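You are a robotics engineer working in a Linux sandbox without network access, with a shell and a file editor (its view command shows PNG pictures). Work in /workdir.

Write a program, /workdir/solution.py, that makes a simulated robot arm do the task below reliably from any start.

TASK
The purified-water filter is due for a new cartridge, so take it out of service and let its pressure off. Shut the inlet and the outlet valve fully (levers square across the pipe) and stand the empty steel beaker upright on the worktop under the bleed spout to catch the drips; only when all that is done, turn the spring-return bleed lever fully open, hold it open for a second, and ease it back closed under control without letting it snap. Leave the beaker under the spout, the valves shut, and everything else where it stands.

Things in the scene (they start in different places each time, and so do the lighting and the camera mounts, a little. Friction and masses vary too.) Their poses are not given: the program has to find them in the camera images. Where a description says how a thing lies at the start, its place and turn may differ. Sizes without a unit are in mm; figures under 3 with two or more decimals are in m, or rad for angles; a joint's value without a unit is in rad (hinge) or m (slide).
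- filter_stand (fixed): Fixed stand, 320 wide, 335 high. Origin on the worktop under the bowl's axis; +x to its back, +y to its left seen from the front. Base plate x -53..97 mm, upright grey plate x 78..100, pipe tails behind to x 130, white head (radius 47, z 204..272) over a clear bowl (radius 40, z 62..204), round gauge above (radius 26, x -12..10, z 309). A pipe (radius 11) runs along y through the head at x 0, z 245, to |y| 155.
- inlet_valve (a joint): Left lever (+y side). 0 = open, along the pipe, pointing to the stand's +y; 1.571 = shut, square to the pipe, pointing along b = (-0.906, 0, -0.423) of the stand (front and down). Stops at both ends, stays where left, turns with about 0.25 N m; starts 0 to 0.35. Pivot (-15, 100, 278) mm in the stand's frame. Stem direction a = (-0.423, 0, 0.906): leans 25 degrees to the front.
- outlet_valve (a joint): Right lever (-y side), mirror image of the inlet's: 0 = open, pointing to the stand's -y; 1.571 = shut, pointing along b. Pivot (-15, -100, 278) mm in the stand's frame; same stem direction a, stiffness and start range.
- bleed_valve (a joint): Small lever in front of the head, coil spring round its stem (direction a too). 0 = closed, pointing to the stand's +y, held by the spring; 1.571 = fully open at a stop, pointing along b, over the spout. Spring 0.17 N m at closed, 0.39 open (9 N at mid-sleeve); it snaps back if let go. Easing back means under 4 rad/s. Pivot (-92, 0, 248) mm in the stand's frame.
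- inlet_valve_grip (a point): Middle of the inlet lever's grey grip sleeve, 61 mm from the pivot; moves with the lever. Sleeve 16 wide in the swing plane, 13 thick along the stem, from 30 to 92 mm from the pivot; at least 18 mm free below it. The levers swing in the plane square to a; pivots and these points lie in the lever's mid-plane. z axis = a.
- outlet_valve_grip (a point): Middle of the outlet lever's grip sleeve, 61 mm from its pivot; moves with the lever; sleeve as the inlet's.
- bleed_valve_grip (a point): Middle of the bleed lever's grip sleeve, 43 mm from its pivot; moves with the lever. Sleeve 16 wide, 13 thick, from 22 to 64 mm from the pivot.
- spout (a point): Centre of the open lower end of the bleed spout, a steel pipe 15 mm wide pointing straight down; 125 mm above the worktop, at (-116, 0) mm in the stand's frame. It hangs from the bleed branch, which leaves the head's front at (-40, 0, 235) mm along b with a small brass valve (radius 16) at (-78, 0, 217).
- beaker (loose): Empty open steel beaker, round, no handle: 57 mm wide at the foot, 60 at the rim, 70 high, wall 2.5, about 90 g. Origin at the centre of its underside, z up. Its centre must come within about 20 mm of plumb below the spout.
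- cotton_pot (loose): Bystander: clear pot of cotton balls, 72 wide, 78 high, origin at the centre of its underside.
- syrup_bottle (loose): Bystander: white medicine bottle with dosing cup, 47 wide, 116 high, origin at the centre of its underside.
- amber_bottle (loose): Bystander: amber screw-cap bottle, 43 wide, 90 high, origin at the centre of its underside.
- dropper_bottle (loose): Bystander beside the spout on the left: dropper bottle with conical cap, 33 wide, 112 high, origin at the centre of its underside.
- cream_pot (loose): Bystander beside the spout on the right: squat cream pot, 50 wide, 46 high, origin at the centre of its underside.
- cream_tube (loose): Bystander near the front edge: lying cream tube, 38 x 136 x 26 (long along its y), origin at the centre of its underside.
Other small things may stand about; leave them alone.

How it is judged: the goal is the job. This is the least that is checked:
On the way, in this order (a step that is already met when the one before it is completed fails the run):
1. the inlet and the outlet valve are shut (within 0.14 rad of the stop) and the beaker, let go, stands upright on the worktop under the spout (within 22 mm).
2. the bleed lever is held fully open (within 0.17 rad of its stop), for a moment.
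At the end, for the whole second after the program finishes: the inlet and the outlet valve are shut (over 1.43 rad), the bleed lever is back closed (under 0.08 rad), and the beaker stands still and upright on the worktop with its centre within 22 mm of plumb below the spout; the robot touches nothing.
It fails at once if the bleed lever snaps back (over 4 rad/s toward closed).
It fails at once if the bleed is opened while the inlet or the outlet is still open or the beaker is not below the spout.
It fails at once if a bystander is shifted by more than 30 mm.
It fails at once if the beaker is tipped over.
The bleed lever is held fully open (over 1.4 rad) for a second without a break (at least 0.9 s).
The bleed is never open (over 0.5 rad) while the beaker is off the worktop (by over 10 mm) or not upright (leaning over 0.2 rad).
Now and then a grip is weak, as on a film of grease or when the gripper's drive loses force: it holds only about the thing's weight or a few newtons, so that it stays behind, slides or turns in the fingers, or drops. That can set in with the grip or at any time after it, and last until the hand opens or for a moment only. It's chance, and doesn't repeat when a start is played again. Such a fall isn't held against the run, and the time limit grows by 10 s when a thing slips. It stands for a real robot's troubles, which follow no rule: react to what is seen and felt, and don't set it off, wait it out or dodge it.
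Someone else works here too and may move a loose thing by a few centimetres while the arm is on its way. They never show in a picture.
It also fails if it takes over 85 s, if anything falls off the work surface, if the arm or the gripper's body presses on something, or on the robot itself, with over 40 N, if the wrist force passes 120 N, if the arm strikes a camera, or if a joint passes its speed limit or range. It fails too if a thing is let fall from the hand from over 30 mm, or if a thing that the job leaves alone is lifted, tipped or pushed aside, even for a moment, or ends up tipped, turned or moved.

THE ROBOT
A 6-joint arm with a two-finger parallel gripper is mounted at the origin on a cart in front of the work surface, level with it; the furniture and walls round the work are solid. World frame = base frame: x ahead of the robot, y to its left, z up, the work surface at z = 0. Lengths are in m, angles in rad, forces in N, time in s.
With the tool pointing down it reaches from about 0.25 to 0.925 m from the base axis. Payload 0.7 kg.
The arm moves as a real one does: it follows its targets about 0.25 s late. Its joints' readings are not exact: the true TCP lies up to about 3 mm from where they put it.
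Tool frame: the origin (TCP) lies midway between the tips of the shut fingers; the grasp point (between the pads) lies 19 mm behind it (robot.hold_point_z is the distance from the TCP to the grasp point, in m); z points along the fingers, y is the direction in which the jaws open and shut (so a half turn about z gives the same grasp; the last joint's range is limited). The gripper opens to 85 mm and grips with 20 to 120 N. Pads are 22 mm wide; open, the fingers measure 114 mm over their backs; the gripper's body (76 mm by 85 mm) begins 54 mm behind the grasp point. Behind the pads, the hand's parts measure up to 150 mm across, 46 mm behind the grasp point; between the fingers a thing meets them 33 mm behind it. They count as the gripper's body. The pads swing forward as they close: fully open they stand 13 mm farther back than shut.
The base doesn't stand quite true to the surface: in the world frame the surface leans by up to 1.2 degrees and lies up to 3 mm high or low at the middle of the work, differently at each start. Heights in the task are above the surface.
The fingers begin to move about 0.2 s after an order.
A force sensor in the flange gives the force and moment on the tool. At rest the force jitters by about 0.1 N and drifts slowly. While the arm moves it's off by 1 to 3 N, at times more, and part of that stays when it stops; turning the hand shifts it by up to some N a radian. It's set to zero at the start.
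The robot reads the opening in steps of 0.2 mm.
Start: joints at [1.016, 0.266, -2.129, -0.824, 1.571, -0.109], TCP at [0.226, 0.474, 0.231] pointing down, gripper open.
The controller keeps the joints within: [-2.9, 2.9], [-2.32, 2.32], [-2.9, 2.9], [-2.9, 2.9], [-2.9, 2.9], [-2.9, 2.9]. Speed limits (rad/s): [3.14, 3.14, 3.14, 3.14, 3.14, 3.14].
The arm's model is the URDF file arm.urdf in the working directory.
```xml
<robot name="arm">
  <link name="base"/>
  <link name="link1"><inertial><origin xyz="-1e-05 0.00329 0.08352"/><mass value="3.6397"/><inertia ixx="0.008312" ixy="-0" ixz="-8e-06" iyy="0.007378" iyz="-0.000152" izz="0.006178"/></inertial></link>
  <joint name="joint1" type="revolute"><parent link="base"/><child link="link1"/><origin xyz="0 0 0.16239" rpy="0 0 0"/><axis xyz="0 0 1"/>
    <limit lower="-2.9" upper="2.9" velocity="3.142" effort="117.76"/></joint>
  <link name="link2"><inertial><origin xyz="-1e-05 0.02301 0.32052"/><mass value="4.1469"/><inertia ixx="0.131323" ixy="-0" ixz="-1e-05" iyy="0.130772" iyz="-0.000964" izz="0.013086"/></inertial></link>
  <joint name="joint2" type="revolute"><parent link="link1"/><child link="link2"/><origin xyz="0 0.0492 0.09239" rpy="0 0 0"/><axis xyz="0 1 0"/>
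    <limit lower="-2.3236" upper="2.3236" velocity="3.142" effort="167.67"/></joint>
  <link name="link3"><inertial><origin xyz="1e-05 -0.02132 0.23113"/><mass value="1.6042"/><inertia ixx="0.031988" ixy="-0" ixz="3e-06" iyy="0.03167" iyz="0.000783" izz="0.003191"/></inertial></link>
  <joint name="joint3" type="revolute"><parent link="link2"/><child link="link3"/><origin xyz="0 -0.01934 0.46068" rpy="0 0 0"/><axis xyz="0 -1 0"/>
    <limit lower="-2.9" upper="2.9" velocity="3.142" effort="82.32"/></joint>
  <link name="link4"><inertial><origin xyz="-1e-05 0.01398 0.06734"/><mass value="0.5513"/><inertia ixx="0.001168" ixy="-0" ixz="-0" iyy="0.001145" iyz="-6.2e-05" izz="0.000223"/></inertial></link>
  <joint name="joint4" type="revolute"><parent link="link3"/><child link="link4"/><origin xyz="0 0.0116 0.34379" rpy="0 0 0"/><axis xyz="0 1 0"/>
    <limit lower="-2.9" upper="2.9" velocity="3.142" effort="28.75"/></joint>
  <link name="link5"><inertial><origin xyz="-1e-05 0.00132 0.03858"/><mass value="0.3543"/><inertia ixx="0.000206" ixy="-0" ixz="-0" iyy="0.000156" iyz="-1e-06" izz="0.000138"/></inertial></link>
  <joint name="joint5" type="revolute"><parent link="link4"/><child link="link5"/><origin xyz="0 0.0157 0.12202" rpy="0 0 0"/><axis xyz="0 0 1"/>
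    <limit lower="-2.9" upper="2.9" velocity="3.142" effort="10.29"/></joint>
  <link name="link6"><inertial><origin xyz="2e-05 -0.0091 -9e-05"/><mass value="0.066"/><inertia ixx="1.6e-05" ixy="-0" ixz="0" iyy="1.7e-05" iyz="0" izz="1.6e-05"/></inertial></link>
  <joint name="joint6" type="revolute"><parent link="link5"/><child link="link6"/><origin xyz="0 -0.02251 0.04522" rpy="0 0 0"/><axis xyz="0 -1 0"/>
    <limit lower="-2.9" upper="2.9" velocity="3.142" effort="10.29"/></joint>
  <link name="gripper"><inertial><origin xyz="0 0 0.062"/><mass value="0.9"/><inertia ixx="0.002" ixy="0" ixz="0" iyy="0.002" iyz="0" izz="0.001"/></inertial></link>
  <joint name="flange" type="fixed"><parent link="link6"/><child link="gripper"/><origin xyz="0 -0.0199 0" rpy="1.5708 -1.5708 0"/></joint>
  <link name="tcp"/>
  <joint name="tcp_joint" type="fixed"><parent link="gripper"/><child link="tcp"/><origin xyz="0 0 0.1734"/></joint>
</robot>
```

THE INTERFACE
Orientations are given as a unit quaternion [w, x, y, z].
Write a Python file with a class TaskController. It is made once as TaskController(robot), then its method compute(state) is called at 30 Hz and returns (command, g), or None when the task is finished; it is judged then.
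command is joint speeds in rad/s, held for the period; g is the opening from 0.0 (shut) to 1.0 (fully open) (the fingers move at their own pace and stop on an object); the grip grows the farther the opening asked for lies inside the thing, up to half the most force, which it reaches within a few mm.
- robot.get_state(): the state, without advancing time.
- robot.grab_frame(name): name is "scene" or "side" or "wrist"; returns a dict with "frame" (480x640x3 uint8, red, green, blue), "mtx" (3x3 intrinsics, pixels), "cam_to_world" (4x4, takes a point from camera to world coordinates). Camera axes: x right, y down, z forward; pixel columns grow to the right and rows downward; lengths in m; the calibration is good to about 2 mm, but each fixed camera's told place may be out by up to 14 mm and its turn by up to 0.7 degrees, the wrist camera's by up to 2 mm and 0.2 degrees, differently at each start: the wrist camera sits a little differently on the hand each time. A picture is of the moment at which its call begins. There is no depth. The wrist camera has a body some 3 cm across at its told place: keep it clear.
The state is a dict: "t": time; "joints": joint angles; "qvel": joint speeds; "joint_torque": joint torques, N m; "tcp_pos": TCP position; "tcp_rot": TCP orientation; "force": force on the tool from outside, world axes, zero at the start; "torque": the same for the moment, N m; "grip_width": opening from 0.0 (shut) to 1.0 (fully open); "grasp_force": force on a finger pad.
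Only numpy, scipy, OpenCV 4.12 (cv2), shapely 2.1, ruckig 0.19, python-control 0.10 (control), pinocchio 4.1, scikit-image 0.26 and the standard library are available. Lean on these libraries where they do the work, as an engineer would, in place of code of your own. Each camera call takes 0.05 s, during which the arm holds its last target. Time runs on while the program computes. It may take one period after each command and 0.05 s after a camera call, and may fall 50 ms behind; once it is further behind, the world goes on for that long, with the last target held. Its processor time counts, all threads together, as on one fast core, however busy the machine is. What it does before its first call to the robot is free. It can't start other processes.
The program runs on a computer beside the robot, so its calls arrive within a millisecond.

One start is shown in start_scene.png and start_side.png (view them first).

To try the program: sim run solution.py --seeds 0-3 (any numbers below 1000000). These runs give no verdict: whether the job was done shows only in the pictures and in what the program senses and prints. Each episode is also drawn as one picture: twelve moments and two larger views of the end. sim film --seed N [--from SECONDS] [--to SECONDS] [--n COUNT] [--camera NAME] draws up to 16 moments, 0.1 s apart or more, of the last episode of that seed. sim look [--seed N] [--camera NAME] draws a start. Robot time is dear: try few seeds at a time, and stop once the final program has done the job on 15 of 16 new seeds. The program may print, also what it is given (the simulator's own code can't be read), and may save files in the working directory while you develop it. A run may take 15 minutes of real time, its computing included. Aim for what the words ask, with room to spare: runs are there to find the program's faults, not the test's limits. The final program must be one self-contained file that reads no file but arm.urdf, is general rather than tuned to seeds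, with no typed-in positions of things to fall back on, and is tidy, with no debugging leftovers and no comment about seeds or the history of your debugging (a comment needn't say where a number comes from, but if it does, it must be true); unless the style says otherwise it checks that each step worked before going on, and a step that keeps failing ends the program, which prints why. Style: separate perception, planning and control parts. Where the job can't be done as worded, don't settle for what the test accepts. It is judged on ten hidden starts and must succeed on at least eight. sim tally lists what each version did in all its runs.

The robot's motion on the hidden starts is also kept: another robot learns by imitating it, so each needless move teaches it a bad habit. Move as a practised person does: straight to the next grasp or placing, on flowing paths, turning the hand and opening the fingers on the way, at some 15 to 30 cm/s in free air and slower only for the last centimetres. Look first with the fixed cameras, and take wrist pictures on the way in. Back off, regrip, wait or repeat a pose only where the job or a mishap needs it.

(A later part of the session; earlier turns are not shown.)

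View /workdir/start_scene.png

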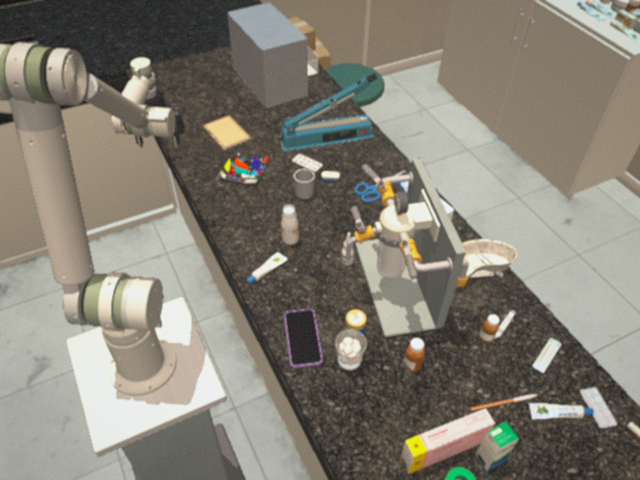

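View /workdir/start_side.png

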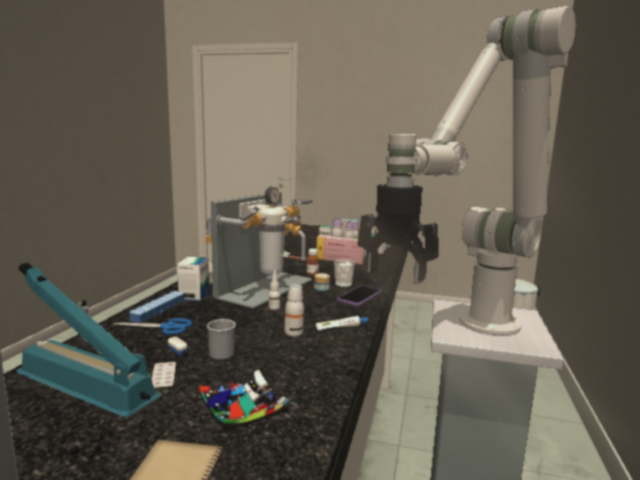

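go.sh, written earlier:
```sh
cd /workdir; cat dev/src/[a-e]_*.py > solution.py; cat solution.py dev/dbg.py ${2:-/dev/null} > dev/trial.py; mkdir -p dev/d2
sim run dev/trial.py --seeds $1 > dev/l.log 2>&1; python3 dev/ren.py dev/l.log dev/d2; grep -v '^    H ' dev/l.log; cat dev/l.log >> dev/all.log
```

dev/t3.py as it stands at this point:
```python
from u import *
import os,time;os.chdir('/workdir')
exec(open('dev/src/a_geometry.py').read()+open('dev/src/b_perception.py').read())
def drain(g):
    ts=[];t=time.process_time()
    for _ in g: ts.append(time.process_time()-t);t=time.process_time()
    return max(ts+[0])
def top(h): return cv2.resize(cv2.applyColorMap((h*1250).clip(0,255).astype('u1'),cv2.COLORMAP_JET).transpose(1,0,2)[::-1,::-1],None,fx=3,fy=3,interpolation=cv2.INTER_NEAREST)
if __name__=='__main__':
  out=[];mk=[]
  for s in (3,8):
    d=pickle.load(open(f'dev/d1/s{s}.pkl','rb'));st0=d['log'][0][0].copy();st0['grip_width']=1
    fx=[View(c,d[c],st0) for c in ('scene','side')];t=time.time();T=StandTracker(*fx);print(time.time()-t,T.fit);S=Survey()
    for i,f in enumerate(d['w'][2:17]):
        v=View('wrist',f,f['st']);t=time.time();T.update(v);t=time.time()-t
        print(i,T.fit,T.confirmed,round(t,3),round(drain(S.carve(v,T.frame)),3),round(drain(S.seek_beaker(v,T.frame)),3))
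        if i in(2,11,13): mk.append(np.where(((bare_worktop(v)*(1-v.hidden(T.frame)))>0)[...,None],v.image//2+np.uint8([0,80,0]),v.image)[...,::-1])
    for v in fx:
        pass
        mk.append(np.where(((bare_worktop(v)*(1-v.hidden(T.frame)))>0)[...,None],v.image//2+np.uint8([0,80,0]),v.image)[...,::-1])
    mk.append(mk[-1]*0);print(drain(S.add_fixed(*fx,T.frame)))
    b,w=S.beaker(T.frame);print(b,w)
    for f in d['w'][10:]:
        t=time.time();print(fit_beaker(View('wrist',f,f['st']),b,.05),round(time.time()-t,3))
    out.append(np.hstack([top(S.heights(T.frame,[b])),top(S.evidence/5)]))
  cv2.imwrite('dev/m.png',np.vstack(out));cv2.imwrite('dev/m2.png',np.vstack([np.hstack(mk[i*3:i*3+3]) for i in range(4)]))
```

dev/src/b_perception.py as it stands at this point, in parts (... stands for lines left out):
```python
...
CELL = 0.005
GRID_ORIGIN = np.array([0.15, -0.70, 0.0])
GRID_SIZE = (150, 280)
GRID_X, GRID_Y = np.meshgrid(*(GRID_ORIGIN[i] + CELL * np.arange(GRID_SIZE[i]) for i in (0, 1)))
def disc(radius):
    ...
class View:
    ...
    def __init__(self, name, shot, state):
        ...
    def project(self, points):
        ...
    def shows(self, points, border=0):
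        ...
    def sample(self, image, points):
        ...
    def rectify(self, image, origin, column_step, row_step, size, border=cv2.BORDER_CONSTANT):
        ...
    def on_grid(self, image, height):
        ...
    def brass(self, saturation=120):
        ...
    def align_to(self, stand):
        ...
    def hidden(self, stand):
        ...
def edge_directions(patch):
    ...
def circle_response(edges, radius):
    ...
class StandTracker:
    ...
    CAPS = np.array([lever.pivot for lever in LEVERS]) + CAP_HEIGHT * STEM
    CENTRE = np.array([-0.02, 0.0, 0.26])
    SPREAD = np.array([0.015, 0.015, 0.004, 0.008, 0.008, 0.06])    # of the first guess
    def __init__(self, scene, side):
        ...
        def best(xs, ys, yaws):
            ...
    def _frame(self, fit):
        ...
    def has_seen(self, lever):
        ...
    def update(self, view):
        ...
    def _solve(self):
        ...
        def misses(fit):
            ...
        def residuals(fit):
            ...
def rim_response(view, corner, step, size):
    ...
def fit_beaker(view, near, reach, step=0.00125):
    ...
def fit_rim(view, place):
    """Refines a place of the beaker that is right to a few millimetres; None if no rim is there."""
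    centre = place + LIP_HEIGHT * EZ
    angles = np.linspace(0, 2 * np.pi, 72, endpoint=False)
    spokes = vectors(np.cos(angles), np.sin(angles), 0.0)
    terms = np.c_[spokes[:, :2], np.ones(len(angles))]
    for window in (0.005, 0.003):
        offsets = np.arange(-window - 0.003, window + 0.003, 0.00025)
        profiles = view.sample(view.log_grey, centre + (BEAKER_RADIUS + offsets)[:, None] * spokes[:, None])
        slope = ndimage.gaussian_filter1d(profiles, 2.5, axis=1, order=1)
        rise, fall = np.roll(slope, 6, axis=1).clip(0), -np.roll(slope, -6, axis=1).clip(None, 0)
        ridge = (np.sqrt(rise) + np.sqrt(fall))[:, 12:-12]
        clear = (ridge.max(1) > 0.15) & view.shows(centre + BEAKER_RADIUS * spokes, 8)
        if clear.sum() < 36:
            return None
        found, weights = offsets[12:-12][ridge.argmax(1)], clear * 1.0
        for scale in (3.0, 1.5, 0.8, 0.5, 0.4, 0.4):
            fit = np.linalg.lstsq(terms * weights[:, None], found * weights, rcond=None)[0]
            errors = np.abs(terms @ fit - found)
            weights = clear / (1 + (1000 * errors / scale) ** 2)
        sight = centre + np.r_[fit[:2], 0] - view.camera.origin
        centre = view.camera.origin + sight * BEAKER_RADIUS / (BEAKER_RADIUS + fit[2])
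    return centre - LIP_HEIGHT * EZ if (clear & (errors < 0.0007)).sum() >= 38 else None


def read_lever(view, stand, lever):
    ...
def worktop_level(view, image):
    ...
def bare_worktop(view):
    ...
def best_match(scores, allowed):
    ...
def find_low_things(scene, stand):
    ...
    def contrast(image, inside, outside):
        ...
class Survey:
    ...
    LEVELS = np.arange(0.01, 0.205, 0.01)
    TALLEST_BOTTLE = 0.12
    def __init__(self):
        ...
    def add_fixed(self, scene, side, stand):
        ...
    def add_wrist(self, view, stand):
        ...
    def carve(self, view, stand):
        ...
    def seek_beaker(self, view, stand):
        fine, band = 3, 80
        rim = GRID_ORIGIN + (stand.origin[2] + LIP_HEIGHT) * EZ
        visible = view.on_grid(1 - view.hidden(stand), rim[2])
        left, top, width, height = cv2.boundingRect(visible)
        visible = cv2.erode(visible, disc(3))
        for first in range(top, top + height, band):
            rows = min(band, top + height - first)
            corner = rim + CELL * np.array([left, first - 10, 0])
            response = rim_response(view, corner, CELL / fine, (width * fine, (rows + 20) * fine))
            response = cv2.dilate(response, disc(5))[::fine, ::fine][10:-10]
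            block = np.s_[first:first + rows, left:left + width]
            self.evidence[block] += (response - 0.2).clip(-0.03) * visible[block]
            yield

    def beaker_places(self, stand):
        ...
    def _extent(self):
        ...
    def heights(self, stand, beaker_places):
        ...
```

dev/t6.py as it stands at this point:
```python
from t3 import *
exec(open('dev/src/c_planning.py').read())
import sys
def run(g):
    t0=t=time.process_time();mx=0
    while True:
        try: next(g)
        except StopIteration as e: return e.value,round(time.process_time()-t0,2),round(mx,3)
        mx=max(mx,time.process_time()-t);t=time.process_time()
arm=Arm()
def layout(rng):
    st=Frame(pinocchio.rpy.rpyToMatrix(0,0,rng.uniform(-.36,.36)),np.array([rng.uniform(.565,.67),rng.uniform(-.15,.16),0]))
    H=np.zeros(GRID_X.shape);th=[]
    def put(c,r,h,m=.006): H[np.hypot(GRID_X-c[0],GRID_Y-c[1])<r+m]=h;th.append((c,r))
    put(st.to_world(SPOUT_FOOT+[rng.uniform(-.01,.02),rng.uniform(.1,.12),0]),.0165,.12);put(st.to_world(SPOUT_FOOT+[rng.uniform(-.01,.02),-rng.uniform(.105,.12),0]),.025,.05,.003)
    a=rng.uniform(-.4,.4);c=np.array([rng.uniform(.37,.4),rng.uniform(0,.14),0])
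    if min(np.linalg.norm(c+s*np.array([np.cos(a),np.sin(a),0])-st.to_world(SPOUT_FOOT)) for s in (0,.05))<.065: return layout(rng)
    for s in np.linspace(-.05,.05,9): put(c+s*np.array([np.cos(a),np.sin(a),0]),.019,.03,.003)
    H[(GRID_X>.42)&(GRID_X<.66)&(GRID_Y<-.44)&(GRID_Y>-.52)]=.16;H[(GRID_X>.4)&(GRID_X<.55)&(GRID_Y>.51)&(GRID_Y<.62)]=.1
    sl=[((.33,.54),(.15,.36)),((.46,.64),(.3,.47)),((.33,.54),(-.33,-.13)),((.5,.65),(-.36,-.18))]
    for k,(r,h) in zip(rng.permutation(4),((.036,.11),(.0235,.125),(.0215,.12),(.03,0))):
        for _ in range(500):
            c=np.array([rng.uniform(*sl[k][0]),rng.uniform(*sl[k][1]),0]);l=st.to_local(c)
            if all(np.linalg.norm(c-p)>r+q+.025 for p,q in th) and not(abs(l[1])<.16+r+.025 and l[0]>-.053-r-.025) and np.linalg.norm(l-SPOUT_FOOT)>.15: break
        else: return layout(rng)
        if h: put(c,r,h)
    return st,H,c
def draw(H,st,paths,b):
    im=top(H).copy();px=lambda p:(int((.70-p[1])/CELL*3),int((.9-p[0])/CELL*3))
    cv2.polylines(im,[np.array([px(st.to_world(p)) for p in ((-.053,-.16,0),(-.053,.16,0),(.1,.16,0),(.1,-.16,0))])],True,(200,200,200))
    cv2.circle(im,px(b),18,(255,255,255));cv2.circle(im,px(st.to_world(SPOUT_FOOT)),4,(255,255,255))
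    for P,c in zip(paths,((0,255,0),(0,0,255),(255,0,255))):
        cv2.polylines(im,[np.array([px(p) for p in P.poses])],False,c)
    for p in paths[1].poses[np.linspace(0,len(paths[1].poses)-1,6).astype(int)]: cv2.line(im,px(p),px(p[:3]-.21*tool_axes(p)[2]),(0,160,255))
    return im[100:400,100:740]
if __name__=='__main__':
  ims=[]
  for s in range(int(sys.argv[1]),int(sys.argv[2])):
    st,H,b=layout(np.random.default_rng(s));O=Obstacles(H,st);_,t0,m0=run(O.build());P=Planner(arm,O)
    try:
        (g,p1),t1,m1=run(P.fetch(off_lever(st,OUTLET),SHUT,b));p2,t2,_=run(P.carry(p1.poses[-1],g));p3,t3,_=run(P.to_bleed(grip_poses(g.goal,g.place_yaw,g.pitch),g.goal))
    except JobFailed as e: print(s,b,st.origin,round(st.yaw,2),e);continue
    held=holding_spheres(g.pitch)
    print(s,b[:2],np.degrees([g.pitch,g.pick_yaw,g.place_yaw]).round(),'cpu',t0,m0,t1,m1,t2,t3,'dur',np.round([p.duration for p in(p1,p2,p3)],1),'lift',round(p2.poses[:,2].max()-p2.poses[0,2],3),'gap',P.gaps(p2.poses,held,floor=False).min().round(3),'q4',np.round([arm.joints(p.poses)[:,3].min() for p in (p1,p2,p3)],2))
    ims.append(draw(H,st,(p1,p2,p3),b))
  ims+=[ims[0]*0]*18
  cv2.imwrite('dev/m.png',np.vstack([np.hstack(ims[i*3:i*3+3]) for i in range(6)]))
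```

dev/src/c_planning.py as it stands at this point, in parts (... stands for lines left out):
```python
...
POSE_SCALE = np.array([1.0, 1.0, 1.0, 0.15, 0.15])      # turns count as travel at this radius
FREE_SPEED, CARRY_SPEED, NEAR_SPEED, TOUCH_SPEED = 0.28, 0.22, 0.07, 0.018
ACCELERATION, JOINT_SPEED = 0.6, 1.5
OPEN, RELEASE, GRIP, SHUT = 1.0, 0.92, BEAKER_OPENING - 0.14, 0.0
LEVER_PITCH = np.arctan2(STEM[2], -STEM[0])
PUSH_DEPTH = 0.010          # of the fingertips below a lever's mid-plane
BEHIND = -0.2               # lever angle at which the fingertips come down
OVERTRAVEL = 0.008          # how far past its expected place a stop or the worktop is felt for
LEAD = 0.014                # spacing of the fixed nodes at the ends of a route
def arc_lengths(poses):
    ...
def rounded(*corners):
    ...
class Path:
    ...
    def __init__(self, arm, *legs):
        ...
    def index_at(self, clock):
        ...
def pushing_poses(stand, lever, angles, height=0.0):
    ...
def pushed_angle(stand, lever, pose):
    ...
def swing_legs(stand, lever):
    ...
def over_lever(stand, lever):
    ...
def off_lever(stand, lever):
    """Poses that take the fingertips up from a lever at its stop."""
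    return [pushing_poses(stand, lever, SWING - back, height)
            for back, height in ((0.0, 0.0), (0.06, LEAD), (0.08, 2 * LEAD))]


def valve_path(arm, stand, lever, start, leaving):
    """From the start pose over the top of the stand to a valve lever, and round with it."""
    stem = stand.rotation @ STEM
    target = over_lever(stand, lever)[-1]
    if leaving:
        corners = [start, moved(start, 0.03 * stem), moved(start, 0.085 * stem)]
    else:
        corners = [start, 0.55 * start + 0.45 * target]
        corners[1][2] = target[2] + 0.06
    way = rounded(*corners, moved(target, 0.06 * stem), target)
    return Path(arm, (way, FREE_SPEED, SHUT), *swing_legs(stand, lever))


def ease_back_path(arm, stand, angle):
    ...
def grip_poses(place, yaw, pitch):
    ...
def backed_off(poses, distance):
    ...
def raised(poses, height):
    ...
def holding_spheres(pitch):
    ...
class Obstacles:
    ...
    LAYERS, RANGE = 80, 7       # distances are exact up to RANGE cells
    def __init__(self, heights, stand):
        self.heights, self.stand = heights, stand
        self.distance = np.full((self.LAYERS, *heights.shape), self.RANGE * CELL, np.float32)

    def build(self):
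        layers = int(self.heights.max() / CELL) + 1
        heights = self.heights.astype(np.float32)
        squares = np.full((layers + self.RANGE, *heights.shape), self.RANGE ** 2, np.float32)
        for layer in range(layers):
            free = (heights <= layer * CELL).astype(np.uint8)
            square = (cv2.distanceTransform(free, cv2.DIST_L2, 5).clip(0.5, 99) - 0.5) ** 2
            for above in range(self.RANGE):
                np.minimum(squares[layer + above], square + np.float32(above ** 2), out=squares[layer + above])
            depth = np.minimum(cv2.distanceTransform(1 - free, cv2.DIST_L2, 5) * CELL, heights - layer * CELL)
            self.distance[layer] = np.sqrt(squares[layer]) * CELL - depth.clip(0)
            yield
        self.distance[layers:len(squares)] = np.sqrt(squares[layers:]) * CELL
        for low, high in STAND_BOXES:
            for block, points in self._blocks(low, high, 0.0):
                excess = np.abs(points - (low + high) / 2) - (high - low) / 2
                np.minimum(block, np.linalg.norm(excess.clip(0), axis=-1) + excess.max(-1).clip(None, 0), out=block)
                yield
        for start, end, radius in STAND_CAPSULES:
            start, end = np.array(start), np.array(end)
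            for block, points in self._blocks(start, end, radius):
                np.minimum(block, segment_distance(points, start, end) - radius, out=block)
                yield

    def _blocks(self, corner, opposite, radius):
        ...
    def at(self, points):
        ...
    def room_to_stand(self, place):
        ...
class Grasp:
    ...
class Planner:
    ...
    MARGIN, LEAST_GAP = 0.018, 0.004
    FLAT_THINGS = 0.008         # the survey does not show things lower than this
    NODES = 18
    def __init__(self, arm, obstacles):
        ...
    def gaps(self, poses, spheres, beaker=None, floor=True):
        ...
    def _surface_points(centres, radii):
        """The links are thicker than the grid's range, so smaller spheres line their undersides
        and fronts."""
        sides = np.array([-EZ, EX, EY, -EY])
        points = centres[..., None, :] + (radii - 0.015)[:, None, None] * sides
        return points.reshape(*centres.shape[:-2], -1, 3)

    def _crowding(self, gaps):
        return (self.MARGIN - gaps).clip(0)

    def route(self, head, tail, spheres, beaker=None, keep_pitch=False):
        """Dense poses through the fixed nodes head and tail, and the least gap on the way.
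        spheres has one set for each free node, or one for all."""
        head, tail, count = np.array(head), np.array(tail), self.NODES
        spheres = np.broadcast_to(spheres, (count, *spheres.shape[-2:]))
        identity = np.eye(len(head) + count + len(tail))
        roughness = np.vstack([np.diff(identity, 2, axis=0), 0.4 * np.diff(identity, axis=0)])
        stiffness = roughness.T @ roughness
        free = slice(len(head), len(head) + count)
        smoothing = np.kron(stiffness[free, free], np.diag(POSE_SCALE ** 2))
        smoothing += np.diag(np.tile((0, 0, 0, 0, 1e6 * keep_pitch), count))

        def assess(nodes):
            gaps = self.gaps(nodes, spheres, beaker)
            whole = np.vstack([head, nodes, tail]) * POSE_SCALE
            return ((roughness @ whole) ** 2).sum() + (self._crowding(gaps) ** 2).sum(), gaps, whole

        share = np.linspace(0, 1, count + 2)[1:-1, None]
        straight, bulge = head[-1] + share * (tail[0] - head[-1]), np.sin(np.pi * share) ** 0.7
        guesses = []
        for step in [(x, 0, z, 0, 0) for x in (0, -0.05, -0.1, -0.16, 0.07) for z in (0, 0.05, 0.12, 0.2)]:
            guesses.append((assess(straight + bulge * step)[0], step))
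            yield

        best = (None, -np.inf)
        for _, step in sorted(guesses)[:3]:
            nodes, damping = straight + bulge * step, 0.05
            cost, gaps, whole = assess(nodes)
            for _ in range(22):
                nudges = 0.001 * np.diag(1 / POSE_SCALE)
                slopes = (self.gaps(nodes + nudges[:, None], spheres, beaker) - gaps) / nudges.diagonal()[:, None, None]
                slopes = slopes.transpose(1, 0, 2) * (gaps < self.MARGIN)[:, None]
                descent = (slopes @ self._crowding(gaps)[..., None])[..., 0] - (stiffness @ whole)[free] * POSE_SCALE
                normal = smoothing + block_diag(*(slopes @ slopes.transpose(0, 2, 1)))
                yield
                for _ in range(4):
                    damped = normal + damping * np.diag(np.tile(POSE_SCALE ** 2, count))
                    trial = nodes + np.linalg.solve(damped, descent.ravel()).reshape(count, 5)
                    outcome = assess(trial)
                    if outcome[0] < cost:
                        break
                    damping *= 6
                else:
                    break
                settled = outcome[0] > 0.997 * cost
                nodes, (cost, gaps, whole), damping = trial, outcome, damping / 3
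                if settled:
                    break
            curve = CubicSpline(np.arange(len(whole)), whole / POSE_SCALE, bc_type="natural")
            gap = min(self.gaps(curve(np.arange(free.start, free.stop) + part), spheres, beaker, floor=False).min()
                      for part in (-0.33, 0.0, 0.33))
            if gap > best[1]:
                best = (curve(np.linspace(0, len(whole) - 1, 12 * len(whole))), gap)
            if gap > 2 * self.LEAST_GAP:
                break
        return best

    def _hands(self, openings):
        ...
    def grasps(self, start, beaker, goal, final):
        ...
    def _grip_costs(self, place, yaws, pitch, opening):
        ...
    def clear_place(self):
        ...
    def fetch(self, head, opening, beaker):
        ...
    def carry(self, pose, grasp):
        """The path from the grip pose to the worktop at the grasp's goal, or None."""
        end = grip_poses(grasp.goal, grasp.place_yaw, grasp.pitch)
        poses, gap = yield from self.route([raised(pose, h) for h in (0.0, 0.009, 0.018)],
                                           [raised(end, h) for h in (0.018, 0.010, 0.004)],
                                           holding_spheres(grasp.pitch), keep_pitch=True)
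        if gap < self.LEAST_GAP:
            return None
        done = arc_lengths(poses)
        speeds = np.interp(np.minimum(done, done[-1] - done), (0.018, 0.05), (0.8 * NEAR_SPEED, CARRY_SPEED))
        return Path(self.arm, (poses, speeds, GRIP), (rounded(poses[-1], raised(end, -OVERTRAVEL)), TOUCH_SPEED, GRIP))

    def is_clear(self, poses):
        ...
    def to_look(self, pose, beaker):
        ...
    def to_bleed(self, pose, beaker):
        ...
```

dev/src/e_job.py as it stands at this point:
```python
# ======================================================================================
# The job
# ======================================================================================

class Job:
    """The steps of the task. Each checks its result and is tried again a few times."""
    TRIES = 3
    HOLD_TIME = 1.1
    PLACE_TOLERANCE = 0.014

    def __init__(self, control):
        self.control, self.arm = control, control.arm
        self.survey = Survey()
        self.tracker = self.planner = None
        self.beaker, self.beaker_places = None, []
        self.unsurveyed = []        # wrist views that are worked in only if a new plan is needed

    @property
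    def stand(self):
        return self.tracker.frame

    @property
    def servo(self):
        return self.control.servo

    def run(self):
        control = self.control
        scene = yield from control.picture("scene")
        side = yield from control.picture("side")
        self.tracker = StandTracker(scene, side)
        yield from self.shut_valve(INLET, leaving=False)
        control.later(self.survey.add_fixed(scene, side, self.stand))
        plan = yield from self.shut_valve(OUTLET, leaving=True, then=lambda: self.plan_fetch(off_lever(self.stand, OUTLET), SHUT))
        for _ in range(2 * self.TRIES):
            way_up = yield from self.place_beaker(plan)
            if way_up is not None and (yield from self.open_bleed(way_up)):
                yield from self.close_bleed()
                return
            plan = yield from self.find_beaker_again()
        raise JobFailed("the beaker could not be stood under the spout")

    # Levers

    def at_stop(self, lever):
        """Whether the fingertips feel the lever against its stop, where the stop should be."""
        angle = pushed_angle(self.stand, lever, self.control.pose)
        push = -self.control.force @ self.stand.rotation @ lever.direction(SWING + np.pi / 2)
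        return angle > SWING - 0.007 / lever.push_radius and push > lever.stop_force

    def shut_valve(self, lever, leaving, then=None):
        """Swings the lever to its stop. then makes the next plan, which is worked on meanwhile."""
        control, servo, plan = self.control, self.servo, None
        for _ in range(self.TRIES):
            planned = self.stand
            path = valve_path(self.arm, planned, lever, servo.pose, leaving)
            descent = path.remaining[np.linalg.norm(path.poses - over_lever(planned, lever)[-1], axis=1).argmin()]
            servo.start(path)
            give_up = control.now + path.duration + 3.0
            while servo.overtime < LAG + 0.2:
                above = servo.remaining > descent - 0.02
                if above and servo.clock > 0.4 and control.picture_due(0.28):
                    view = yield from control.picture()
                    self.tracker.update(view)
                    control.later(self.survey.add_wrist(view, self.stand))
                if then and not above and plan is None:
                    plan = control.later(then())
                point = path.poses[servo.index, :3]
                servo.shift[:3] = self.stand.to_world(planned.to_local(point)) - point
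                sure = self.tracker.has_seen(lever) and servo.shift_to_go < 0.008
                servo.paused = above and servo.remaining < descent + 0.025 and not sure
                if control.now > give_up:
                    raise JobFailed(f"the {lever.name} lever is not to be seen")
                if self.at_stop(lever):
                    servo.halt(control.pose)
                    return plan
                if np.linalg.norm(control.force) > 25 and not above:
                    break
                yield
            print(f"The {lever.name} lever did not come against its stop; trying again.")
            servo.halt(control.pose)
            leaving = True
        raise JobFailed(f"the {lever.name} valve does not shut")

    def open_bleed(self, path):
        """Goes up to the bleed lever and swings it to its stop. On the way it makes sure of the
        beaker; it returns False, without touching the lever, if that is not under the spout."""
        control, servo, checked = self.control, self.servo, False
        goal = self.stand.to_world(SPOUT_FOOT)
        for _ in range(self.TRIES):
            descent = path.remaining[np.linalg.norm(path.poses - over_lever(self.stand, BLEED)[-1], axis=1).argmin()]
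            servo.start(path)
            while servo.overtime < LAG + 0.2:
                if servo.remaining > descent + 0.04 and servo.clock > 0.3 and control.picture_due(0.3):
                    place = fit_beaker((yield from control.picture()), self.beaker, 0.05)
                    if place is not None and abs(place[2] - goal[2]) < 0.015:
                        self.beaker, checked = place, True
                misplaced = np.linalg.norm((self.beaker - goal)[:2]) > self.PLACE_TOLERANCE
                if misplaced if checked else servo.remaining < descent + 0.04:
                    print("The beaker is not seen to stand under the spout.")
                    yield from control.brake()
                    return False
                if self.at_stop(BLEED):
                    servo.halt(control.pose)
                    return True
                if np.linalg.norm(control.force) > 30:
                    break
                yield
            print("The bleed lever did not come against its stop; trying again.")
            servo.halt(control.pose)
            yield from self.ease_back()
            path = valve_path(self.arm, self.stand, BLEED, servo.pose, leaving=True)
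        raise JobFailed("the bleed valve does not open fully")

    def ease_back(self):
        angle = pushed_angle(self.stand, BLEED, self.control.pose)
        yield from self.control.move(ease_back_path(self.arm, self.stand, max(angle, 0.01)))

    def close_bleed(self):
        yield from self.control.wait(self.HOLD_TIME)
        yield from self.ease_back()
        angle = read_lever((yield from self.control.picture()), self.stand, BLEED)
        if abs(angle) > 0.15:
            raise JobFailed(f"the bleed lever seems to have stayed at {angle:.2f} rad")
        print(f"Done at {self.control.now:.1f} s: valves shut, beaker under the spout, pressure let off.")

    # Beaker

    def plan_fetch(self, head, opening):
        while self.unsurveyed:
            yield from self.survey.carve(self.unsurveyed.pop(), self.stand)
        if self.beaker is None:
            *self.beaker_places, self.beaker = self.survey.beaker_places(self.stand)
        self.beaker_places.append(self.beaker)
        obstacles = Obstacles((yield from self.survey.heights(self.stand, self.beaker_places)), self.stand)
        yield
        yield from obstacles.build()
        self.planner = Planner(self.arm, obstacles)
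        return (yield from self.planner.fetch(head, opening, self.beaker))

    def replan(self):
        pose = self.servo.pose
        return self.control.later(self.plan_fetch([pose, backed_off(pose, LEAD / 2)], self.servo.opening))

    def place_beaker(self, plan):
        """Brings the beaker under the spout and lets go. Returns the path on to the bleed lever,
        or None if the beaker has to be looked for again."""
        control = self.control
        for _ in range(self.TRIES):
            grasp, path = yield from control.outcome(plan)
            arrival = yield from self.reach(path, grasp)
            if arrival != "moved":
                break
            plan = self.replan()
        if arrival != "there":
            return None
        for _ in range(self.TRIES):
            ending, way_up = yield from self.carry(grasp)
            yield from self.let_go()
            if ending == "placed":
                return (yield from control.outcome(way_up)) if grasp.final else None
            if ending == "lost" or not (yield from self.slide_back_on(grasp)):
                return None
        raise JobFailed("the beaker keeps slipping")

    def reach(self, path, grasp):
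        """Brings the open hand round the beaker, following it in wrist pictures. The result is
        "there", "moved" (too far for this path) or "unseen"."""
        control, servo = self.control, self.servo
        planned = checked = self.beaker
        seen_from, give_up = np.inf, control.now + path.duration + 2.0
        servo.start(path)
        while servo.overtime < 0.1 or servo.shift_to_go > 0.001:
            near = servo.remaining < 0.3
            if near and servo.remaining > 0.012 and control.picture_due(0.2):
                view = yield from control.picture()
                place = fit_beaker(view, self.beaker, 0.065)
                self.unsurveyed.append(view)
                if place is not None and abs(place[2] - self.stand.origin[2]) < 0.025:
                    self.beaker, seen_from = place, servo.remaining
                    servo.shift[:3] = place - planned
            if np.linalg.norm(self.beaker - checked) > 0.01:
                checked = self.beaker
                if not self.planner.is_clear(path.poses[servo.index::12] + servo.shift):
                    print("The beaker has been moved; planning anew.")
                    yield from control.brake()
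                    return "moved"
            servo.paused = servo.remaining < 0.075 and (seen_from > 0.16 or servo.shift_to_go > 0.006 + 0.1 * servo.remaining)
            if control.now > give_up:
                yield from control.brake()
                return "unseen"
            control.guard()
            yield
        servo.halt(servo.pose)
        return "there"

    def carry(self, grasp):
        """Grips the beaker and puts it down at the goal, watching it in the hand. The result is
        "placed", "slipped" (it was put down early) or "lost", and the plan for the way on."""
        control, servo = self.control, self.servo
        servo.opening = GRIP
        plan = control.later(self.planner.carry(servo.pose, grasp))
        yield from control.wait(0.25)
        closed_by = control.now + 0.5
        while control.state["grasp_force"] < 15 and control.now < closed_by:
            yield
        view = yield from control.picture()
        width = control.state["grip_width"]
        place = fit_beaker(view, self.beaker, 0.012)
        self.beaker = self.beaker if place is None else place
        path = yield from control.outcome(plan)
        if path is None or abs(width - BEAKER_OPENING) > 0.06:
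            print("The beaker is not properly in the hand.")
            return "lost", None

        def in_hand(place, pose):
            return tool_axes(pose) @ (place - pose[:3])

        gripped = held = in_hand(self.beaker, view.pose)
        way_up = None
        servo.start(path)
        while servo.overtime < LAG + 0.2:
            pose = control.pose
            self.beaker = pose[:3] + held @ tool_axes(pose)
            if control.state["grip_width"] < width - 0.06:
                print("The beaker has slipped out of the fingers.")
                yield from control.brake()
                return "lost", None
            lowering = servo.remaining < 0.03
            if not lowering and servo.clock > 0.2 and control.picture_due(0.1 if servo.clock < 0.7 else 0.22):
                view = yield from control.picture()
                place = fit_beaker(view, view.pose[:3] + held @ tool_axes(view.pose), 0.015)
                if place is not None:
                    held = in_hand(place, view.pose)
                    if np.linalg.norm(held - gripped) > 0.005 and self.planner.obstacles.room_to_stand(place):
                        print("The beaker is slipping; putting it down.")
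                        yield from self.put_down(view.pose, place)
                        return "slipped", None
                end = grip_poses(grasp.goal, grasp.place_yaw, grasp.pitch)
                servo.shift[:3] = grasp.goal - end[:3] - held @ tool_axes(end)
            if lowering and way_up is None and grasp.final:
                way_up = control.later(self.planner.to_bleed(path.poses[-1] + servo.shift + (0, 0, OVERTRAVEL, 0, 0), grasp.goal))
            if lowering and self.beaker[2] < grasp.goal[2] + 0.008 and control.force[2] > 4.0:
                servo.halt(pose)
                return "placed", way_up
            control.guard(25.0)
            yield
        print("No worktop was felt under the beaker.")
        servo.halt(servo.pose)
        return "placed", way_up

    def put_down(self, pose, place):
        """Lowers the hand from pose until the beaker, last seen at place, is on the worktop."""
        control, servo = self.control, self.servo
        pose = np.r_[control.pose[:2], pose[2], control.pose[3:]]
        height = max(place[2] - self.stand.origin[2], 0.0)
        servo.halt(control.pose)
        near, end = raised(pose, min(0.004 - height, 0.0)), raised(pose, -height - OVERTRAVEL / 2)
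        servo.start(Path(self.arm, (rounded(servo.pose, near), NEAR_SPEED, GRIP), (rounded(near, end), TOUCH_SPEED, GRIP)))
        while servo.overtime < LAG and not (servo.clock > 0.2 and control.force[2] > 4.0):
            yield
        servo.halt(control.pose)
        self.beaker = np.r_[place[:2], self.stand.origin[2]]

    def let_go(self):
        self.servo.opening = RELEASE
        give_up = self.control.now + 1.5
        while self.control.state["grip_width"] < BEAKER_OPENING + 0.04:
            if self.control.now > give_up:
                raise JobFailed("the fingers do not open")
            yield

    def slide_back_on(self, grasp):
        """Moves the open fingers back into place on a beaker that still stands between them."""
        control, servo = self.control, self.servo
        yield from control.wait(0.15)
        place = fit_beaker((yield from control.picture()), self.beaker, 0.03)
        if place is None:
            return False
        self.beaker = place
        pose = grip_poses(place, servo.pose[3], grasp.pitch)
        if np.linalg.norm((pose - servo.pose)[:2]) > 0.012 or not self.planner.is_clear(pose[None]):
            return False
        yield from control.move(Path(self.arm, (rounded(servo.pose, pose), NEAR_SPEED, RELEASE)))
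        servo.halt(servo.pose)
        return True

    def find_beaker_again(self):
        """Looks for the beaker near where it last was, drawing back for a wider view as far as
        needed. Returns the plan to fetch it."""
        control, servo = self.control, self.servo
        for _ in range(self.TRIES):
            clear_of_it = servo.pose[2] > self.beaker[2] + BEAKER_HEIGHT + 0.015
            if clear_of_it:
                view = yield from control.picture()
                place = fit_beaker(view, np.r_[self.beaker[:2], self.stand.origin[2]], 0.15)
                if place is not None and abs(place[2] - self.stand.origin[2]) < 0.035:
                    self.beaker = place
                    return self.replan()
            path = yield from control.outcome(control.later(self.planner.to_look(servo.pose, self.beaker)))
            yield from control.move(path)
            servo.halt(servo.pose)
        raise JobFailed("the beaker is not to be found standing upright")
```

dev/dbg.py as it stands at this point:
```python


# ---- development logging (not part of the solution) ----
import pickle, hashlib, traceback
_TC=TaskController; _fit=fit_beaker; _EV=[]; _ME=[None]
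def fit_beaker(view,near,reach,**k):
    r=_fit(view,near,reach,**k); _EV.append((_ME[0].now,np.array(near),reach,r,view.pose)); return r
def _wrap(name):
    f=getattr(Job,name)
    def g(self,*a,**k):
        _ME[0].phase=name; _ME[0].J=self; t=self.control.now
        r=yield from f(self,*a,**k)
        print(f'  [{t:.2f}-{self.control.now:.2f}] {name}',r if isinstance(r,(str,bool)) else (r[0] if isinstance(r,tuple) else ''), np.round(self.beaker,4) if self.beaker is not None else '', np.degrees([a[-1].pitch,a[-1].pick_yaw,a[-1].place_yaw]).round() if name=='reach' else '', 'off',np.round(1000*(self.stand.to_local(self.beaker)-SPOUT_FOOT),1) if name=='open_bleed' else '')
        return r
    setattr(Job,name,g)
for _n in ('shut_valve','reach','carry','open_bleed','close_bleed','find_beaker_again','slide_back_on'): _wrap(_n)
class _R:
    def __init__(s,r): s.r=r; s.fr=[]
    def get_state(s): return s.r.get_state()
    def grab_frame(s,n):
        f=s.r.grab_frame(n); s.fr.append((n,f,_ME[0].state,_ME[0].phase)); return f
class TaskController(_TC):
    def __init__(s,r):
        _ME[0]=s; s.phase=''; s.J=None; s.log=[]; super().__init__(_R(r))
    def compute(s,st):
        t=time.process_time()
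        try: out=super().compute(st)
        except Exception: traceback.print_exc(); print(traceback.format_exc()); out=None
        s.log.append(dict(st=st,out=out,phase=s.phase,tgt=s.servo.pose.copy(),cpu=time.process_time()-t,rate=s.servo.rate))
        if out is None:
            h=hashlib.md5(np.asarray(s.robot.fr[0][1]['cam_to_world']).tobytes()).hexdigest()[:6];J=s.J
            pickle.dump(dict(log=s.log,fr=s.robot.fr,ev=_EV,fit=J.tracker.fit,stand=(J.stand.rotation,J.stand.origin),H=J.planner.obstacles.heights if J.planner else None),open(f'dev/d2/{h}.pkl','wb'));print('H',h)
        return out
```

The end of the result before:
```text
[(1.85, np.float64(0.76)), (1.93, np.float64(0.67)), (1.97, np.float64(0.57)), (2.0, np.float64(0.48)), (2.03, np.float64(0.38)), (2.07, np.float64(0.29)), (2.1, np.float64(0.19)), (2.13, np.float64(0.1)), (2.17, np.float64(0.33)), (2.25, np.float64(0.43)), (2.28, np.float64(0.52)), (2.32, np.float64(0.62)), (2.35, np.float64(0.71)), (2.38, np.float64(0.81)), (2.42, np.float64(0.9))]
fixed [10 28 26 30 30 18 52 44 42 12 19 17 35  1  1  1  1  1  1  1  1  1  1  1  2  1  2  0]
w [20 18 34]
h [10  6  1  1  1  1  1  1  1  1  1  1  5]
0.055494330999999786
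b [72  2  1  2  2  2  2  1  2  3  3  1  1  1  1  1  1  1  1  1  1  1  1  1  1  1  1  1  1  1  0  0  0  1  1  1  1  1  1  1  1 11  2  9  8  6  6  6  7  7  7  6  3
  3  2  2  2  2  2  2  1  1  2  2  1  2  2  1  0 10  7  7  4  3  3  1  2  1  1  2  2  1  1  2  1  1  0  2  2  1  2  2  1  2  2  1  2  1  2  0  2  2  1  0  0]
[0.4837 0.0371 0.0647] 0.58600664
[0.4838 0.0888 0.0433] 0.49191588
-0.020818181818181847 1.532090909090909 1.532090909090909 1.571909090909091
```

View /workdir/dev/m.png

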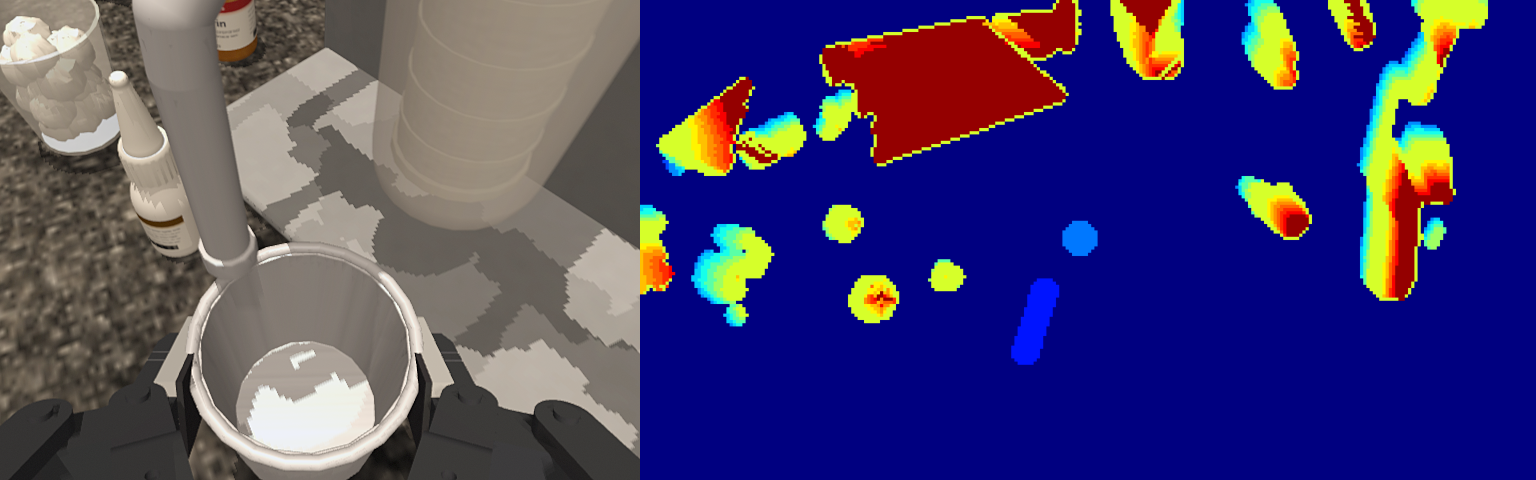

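```bash
cd /workdir/dev; cat > sub.py <<'E'
def sub(p,*prs):
    p='/workdir/dev/src/'+p;s=open(p).read()
    for a,b in prs:
        assert s.count(a)==1,(s.count(a),a)
        s=s.replace(a,b)
    open(p,'w').write(s)
E
python3 - <<'E'
from sub import sub
sub('b_perception.py',("(clear & (errors < 0.0007)).sum() >= 38","(clear & (errors < 0.0008)).sum() >= 35"),("fine, band = 3, 80","fine, band = 3, 50"))
sub('c_planning.py',
("np.full((self.LAYERS, *heights.shape), self.RANGE * CELL, np.float32)","np.empty((self.LAYERS, *heights.shape), np.float32)"),
('''        layers = int(self.heights.max() / CELL) + 1
        heights = self.heights.astype(np.float32)
        squares = np.full((layers + self.RANGE, *heights.shape), self.RANGE ** 2, np.float32)
        for layer in range(layers):
            free = (heights <= layer * CELL).astype(np.uint8)
            square = (cv2.distanceTransform(free, cv2.DIST_L2, 5).clip(0.5, 99) - 0.5) ** 2
            for above in range(self.RANGE):
                np.minimum(squares[layer + above], square + np.float32(above ** 2), out=squares[layer + above])
            depth = np.minimum(cv2.distanceTransform(1 - free, cv2.DIST_L2, 5) * CELL, heights - layer * CELL)
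            self.distance[layer] = np.sqrt(squares[layer]) * CELL - depth.clip(0)
            yield
        self.distance[layers:len(squares)] = np.sqrt(squares[layers:]) * CELL
''','''        heights = self.heights.astype(np.float32)
        below = deque(maxlen=self.RANGE)    # squared level distances in this layer and those under it
        for layer in range(self.LAYERS):
            free = (heights <= layer * CELL).astype(np.uint8)
            below.appendleft((cv2.distanceTransform(free, cv2.DIST_L2, 5).clip(0.5, self.RANGE + 0.5) - 0.5) ** 2)
            squares = np.minimum.reduce([square + down ** 2 for down, square in enumerate(below)])
            depth = np.minimum(cv2.distanceTransform(1 - free, cv2.DIST_L2, 5) * CELL, heights - layer * CELL)
            self.distance[layer] = np.sqrt(squares) * CELL - depth.clip(0)
            yield
'''),
('''    return [pushing_poses(stand, lever, SWING - back, height)
            for back, height in ((0.0, 0.0), (0.06, LEAD), (0.08, 2 * LEAD))]''','''    return [pushing_poses(stand, lever, SWING - back, height)
            for back, height in ((0.03, 0.0), (0.08, LEAD), (0.1, 2 * LEAD))]'''),
('''        corners = [start, 0.55 * start + 0.45 * target]
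        corners[1][2] = target[2] + 0.06''','''        corners = [start, start + (target - start) * (0.45, 0.7, 0.0, 0.8, 0.8)]
        corners[1][2] = target[2] + 0.08'''),
("beaker=None, keep_pitch=False):","beaker=None, carrying=False):"),
("1e6 * keep_pitch","1e6 * carrying"),("holding_spheres(grasp.pitch), keep_pitch=True","holding_spheres(grasp.pitch), carrying=True"),
('''        def assess(nodes):
            gaps = self.gaps(nodes, spheres, beaker)
''','''        def measure(nodes):
            gaps = self.gaps(nodes, spheres, beaker)
            return np.concatenate([gaps, self._carrying_wishes(nodes)], axis=-1) if carrying else gaps

        def assess(nodes):
            gaps = measure(nodes)
'''),
("(self.gaps(nodes + nudges[:, None], spheres, beaker) - gaps)","(measure(nodes + nudges[:, None]) - gaps)"),
('''    def _crowding(self''','''    def _carrying_wishes(self, poses):
        """Soft gaps that keep a carried beaker low, and beside things rather than above them."""
        under = poses[..., :3] - 0.013 * vectors(np.cos(poses[..., 3]), np.sin(poses[..., 3]), 0.0)
        under[..., 2] = TUBE_HEIGHT + 0.012
        cells = np.moveaxis((under - GRID_ORIGIN) / CELL, -1, 0)[1::-1]
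        room = ndimage.map_coordinates(self.obstacles.room, cells, order=1, mode="nearest")
        return self.MARGIN + vectors(0.35 * (room - BEAKER_RADIUS - 0.01), 0.06 * (0.075 - poses[..., 2]))

    def _crowding(self'''),
("        under[..., 2] = TUBE_HEIGHT + 0.012\n",""),
('''        self.heights, self.stand = heights, stand
''','''        self.heights, self.stand = heights, stand
        low = (heights < TUBE_HEIGHT + 0.01).astype(np.uint8)
        self.room = CELL * (cv2.distanceTransform(low, cv2.DIST_L2, 5) - cv2.distanceTransform(1 - low, cv2.DIST_L2, 5))
'''),
)
sub('e_job.py',
('''                if above and servo.clock > 0.4 and control.picture_due(0.28):
                    view = yield from control.picture()
                    self.tracker.update(view)
                    control.later(self.survey.add_wrist(view, self.stand))
''','''                urgent = not self.tracker.has_seen(lever) and servo.remaining < descent + 0.16
                if above and servo.clock > 0.4 and control.picture_due(0.14 if urgent else 0.28):
                    view = yield from control.picture()
                    self.tracker.update(view)
                    control.later(self.survey.add_wrist(view, self.stand))
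'''),
("servo.shift_to_go < 0.008\n","servo.shift_to_go < 0.015 + 0.4 * (servo.remaining - descent)\n"),
('''                if self.at_stop(lever):
                    servo.halt(control.pose)
''','''                if self.at_stop(lever):
                    servo.halt(self.pressing(lever, -0.002))
'''),
('''                if self.at_stop(BLEED):
                    servo.halt(control.pose)
''','''                if self.at_stop(BLEED):
                    servo.halt(self.pressing(BLEED, 0.0015))
'''),
('''        push = -self.control.force @ self.stand.rotation @ lever.direction(SWING + np.pi / 2)
        return angle > SWING - 0.007 / lever.push_radius and push > lever.stop_force
''','''        push = -self.control.force @ self.stand.rotation @ lever.direction(SWING + np.pi / 2)
        return angle > SWING - 0.006 / lever.push_radius and push > lever.stop_force

    def pressing(self, lever, depth):
        """The present pose, this much further toward the lever's stop."""
        return moved(self.control.pose, depth * self.stand.rotation @ lever.direction(SWING + np.pi / 2))
'''),
("angle = pushed_angle(self.stand, BLEED, self.control.pose)\n        yield","angle = pushed_angle(self.stand, BLEED, self.servo.pose)\n        yield"),
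)
E
cat >> dbg.py <<'E'
_as=Job.at_stop
def _as2(self,lever):
    r=_as(self,lever)
    if r: print(f'  stop {lever.name} {pushed_angle(self.stand,lever,self.control.pose):.3f}')
    return r
Job.at_stop=_as2
E
sed -i "s/ 'off',np.round(1000/ np.round(1000/" dbg.py
OPENBLAS_NUM_THREADS=1 python3 t6.py 0 18 | cut -c1-170; bash go.sh 0-3
```

```text
0 [0.4246 0.3172] [39. 80. 80.] cpu 0.29 0.011 0.28 0.027 0.09 0.06 dur [3.6 4.2 4.6] lift 0.068 gap 0.012 q4 [-2.52 -2.52 -1.7 ]
1 [0.4889 0.4649] [39. 70. 70.] cpu 0.24 0.014 0.19 0.014 0.07 0.06 dur [3.9 4.7 4.5] lift 0.072 gap 0.009 q4 [-2.46 -2.61 -1.68]
2 [0.5223 0.3869] [ 39. -10.  65.] cpu 0.19 0.006 0.26 0.018 0.15 0.05 dur [2.9 4.  4.5] lift 0.142 gap 0.008 q4 [-2.25 -2.65 -2.41]
3 [0.5853 0.3498] [  43. -105.  -30.] cpu 0.19 0.007 0.18 0.012 0.07 0.05 dur [3.1 4.1 4.3] lift 0.133 gap 0.01 q4 [-1.68 -2.7  -2.69]
4 [ 0.3673 -0.2082] [39. 65. 65.] cpu 0.2 0.007 0.18 0.012 0.08 0.12 dur [2.7 3.3 4.3] lift 0.049 gap 0.014 q4 [-1.59 -2.31 -2.29]
5 [0.6183 0.3109] [  39. -110.   80.] cpu 0.28 0.011 0.32 0.021 0.1 0.06 dur [3.7 5.5 4.5] lift 0.172 gap 0.008 q4 [-1.6  -2.69 -1.7 ]
6 [0.5729 0.3208] [ 39. 150.  80.] cpu 0.16 0.005 0.23 0.012 0.13 0.11 dur [3.8 4.5 4.6] lift 0.094 gap 0.01 q4 [-1.52 -1.2  -1.83]
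7 [0.4607 0.3577] [39. 80. 80.] cpu 0.24 0.009 0.3 0.022 0.1 0.11 dur [3.1 3.4 4.5] lift 0.05 gap 0.011 q4 [-2.39 -2.56 -1.95]
8 [0.5214 0.1815] [39. 55. 55.] cpu 0.29 0.008 0.29 0.023 0.11 0.09 dur [2.8 2.9 4.4] lift 0.037 gap 0.014 q4 [-2.61 -2.61 -2.11]
9 [ 0.3928 -0.1819] [39. 55. 55.] cpu 0.25 0.009 0.23 0.016 0.06 0.06 dur [2.4 2.7 4.3] lift 0.038 gap 0.014 q4 [-1.57 -2.34 -2.33]
10 [ 0.3593 -0.1487] [34. 65. 65.] cpu 0.29 0.01 0.28 0.019 0.1 0.11 dur [2.6 2.9 4.4] lift 0.037 gap 0.014 q4 [-1.61 -2.29 -2.27]
11 [ 0.5082 -0.3539] [85. -5. -5.] cpu 0.17 0.005 0.26 0.016 0.16 0.06 dur [2.2 3.2 4.3] lift 0.123 gap 0.014 q4 [-1.45 -2.04 -2.  ]
12 [0.4157 0.1961] [39. 80. 65.] cpu 0.2 0.007 0.2 0.013 0.08 0.06 dur [3.1 3.2 4.5] lift 0.047 gap 0.014 q4 [-2.38 -2.38 -1.96]
13 [0.6065 0.3846] [ 39. -35.  50.] cpu 0.19 0.007 0.2 0.011 0.11 0.08 dur [3.2 4.3 4.3] lift 0.148 gap 0.012 q4 [-2.12 -2.66 -2.49]
14 [0.6348 0.3508] [ 39. -45.  55.] cpu 0.18 0.007 0.39 0.019 0.28 0.06 dur [3.3 4.6 4.3] lift 0.117 gap 0.006 q4 [-1.72 -2.64 -2.44]
15 [ 0.4059 -0.2124] [39. 40. 40.] cpu 0.26 0.012 0.24 0.021 0.11 0.09 dur [2.4 2.6 4.3] lift 0.038 gap 0.014 q4 [-1.84 -2.43 -2.41]
16 [0.5286 0.2313] [39. 70. 70.] cpu 0.17 0.007 0.36 0.023 0.16 0.07 dur [3.3 3.8 4.5] lift 0.068 gap 0.013 q4 [-2.3  -2.3  -1.73]
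17 [ 0.577 -0.358] [ 43. -45. -50.] cpu 0.17 0.005 0.18 0.012 0.07 0.06 dur [2.3 3.8 4.3] lift 0.125 gap 0.008 q4 [-2.46 -2.71 -2.7 ]
seed 0: ran (37.13 s, 0.12 s of it while the program computed)
  peaks (forces smoothed over 0.04 s; joint_speed as a share of its limit): {'wrist_N': 24.12, 'joint_speed': 0.43}
  printed:
      stop inlet 1.584
      [0.17-4.92] shut_valve    
      stop outlet 1.564
      [4.92-8.82] shut_valve  [ 0.48   -0.3     0.0029]  
      [8.82-11.18] reach there [ 0.483  -0.3034 -0.0022] [39. 35. 40.] 
      [11.18-14.47] carry placed [ 0.5029 -0.0717 -0.0007]  
    The bleed lever did not come against its stop; trying again.
    The bleed lever did not come against its stop; trying again.
    The bleed lever did not come against its stop; trying again.
    Stopping at 35.8 s: the bleed valve does not open fully.
seed 1: ran (37.58 s)
  peaks (forces smoothed over 0.04 s; joint_speed as a share of its limit): {'wrist_N': 31.04, 'joint_speed': 0.49}
  printed:
      stop inlet 1.564
      [0.17-4.95] shut_valve    
      stop outlet 1.534
      [4.95-8.80] shut_valve  [ 0.5297  0.2624 -0.0039]  
      [8.80-11.78] reach there [ 0.5298  0.263  -0.0016] [ 39. -35. -40.] 
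      [11.78-14.88] carry placed [ 0.5391  0.045  -0.0023]  
    The bleed lever did not come against its stop; trying again.
    The bleed lever did not come against its stop; trying again.
    The bleed lever did not come against its stop; trying again.
    Stopping at 36.3 s: the bleed valve does not open fully.
seed 2: ran (25.6 s, 0.05 s of it while the program computed)
  peaks (forces smoothed over 0.04 s; joint_speed as a share of its limit): {'wrist_N': 24.2, 'joint_speed': 0.5}; upsets: ['beaker was moved 19 mm at 10.5 s']
  printed:
      stop inlet 1.534
      [0.17-4.62] shut_valve    
      stop outlet 1.584
      [4.62-8.58] shut_valve  [0.6086 0.2984 0.0015]  
      [8.58-11.73] reach there [0.6245 0.2905 0.0024] [ 39. -40. -40.] 
      [11.73-15.57] carry placed [ 0.5379  0.048  -0.0019]  
      stop bleed 1.534
      [15.83-20.33] open_bleed True [0.5387 0.0479 0.    ]  [ 1.4  0.  -0.8]
    Done at 24.2 s: valves shut, beaker under the spout, pressure let off.
      [20.33-24.25] close_bleed  [0.5387 0.0479 0.    ]  
seed 3: ran (37.31 s, 0.14 s of it while the program computed)
  peaks (forces smoothed over 0.04 s; joint_speed as a share of its limit): {'wrist_N': 25.73, 'joint_speed': 0.45}; upsets: ['beaker was moved 25 mm at 7.4 s']
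  printed:
      stop inlet 1.544
      [0.17-4.81] shut_valve    
      stop outlet 1.564
      [4.81-8.71] shut_valve  [ 0.4868 -0.1939 -0.0033]  
      [8.71-11.11] reach there [ 0.4725 -0.1723 -0.0042] [39. 40. 50.] 
      [11.11-14.49] carry placed [ 0.5102  0.0029 -0.0032]  
    The bleed lever did not come against its stop; trying again.
    The bleed lever did not come against its stop; trying again.
    The bleed lever did not come against its stop; trying again.
    Stopping at 35.9 s: the bleed valve does not open fully.
seed 0 drawn, picture: /workdir/pics/film_39_0.png
seed 1 drawn, picture: /workdir/pics/film_39_1.png
seed 2 drawn, picture: /workdir/pics/film_39_2.png
seed 3 drawn, picture: /workdir/pics/film_39_3.png
4 run
```

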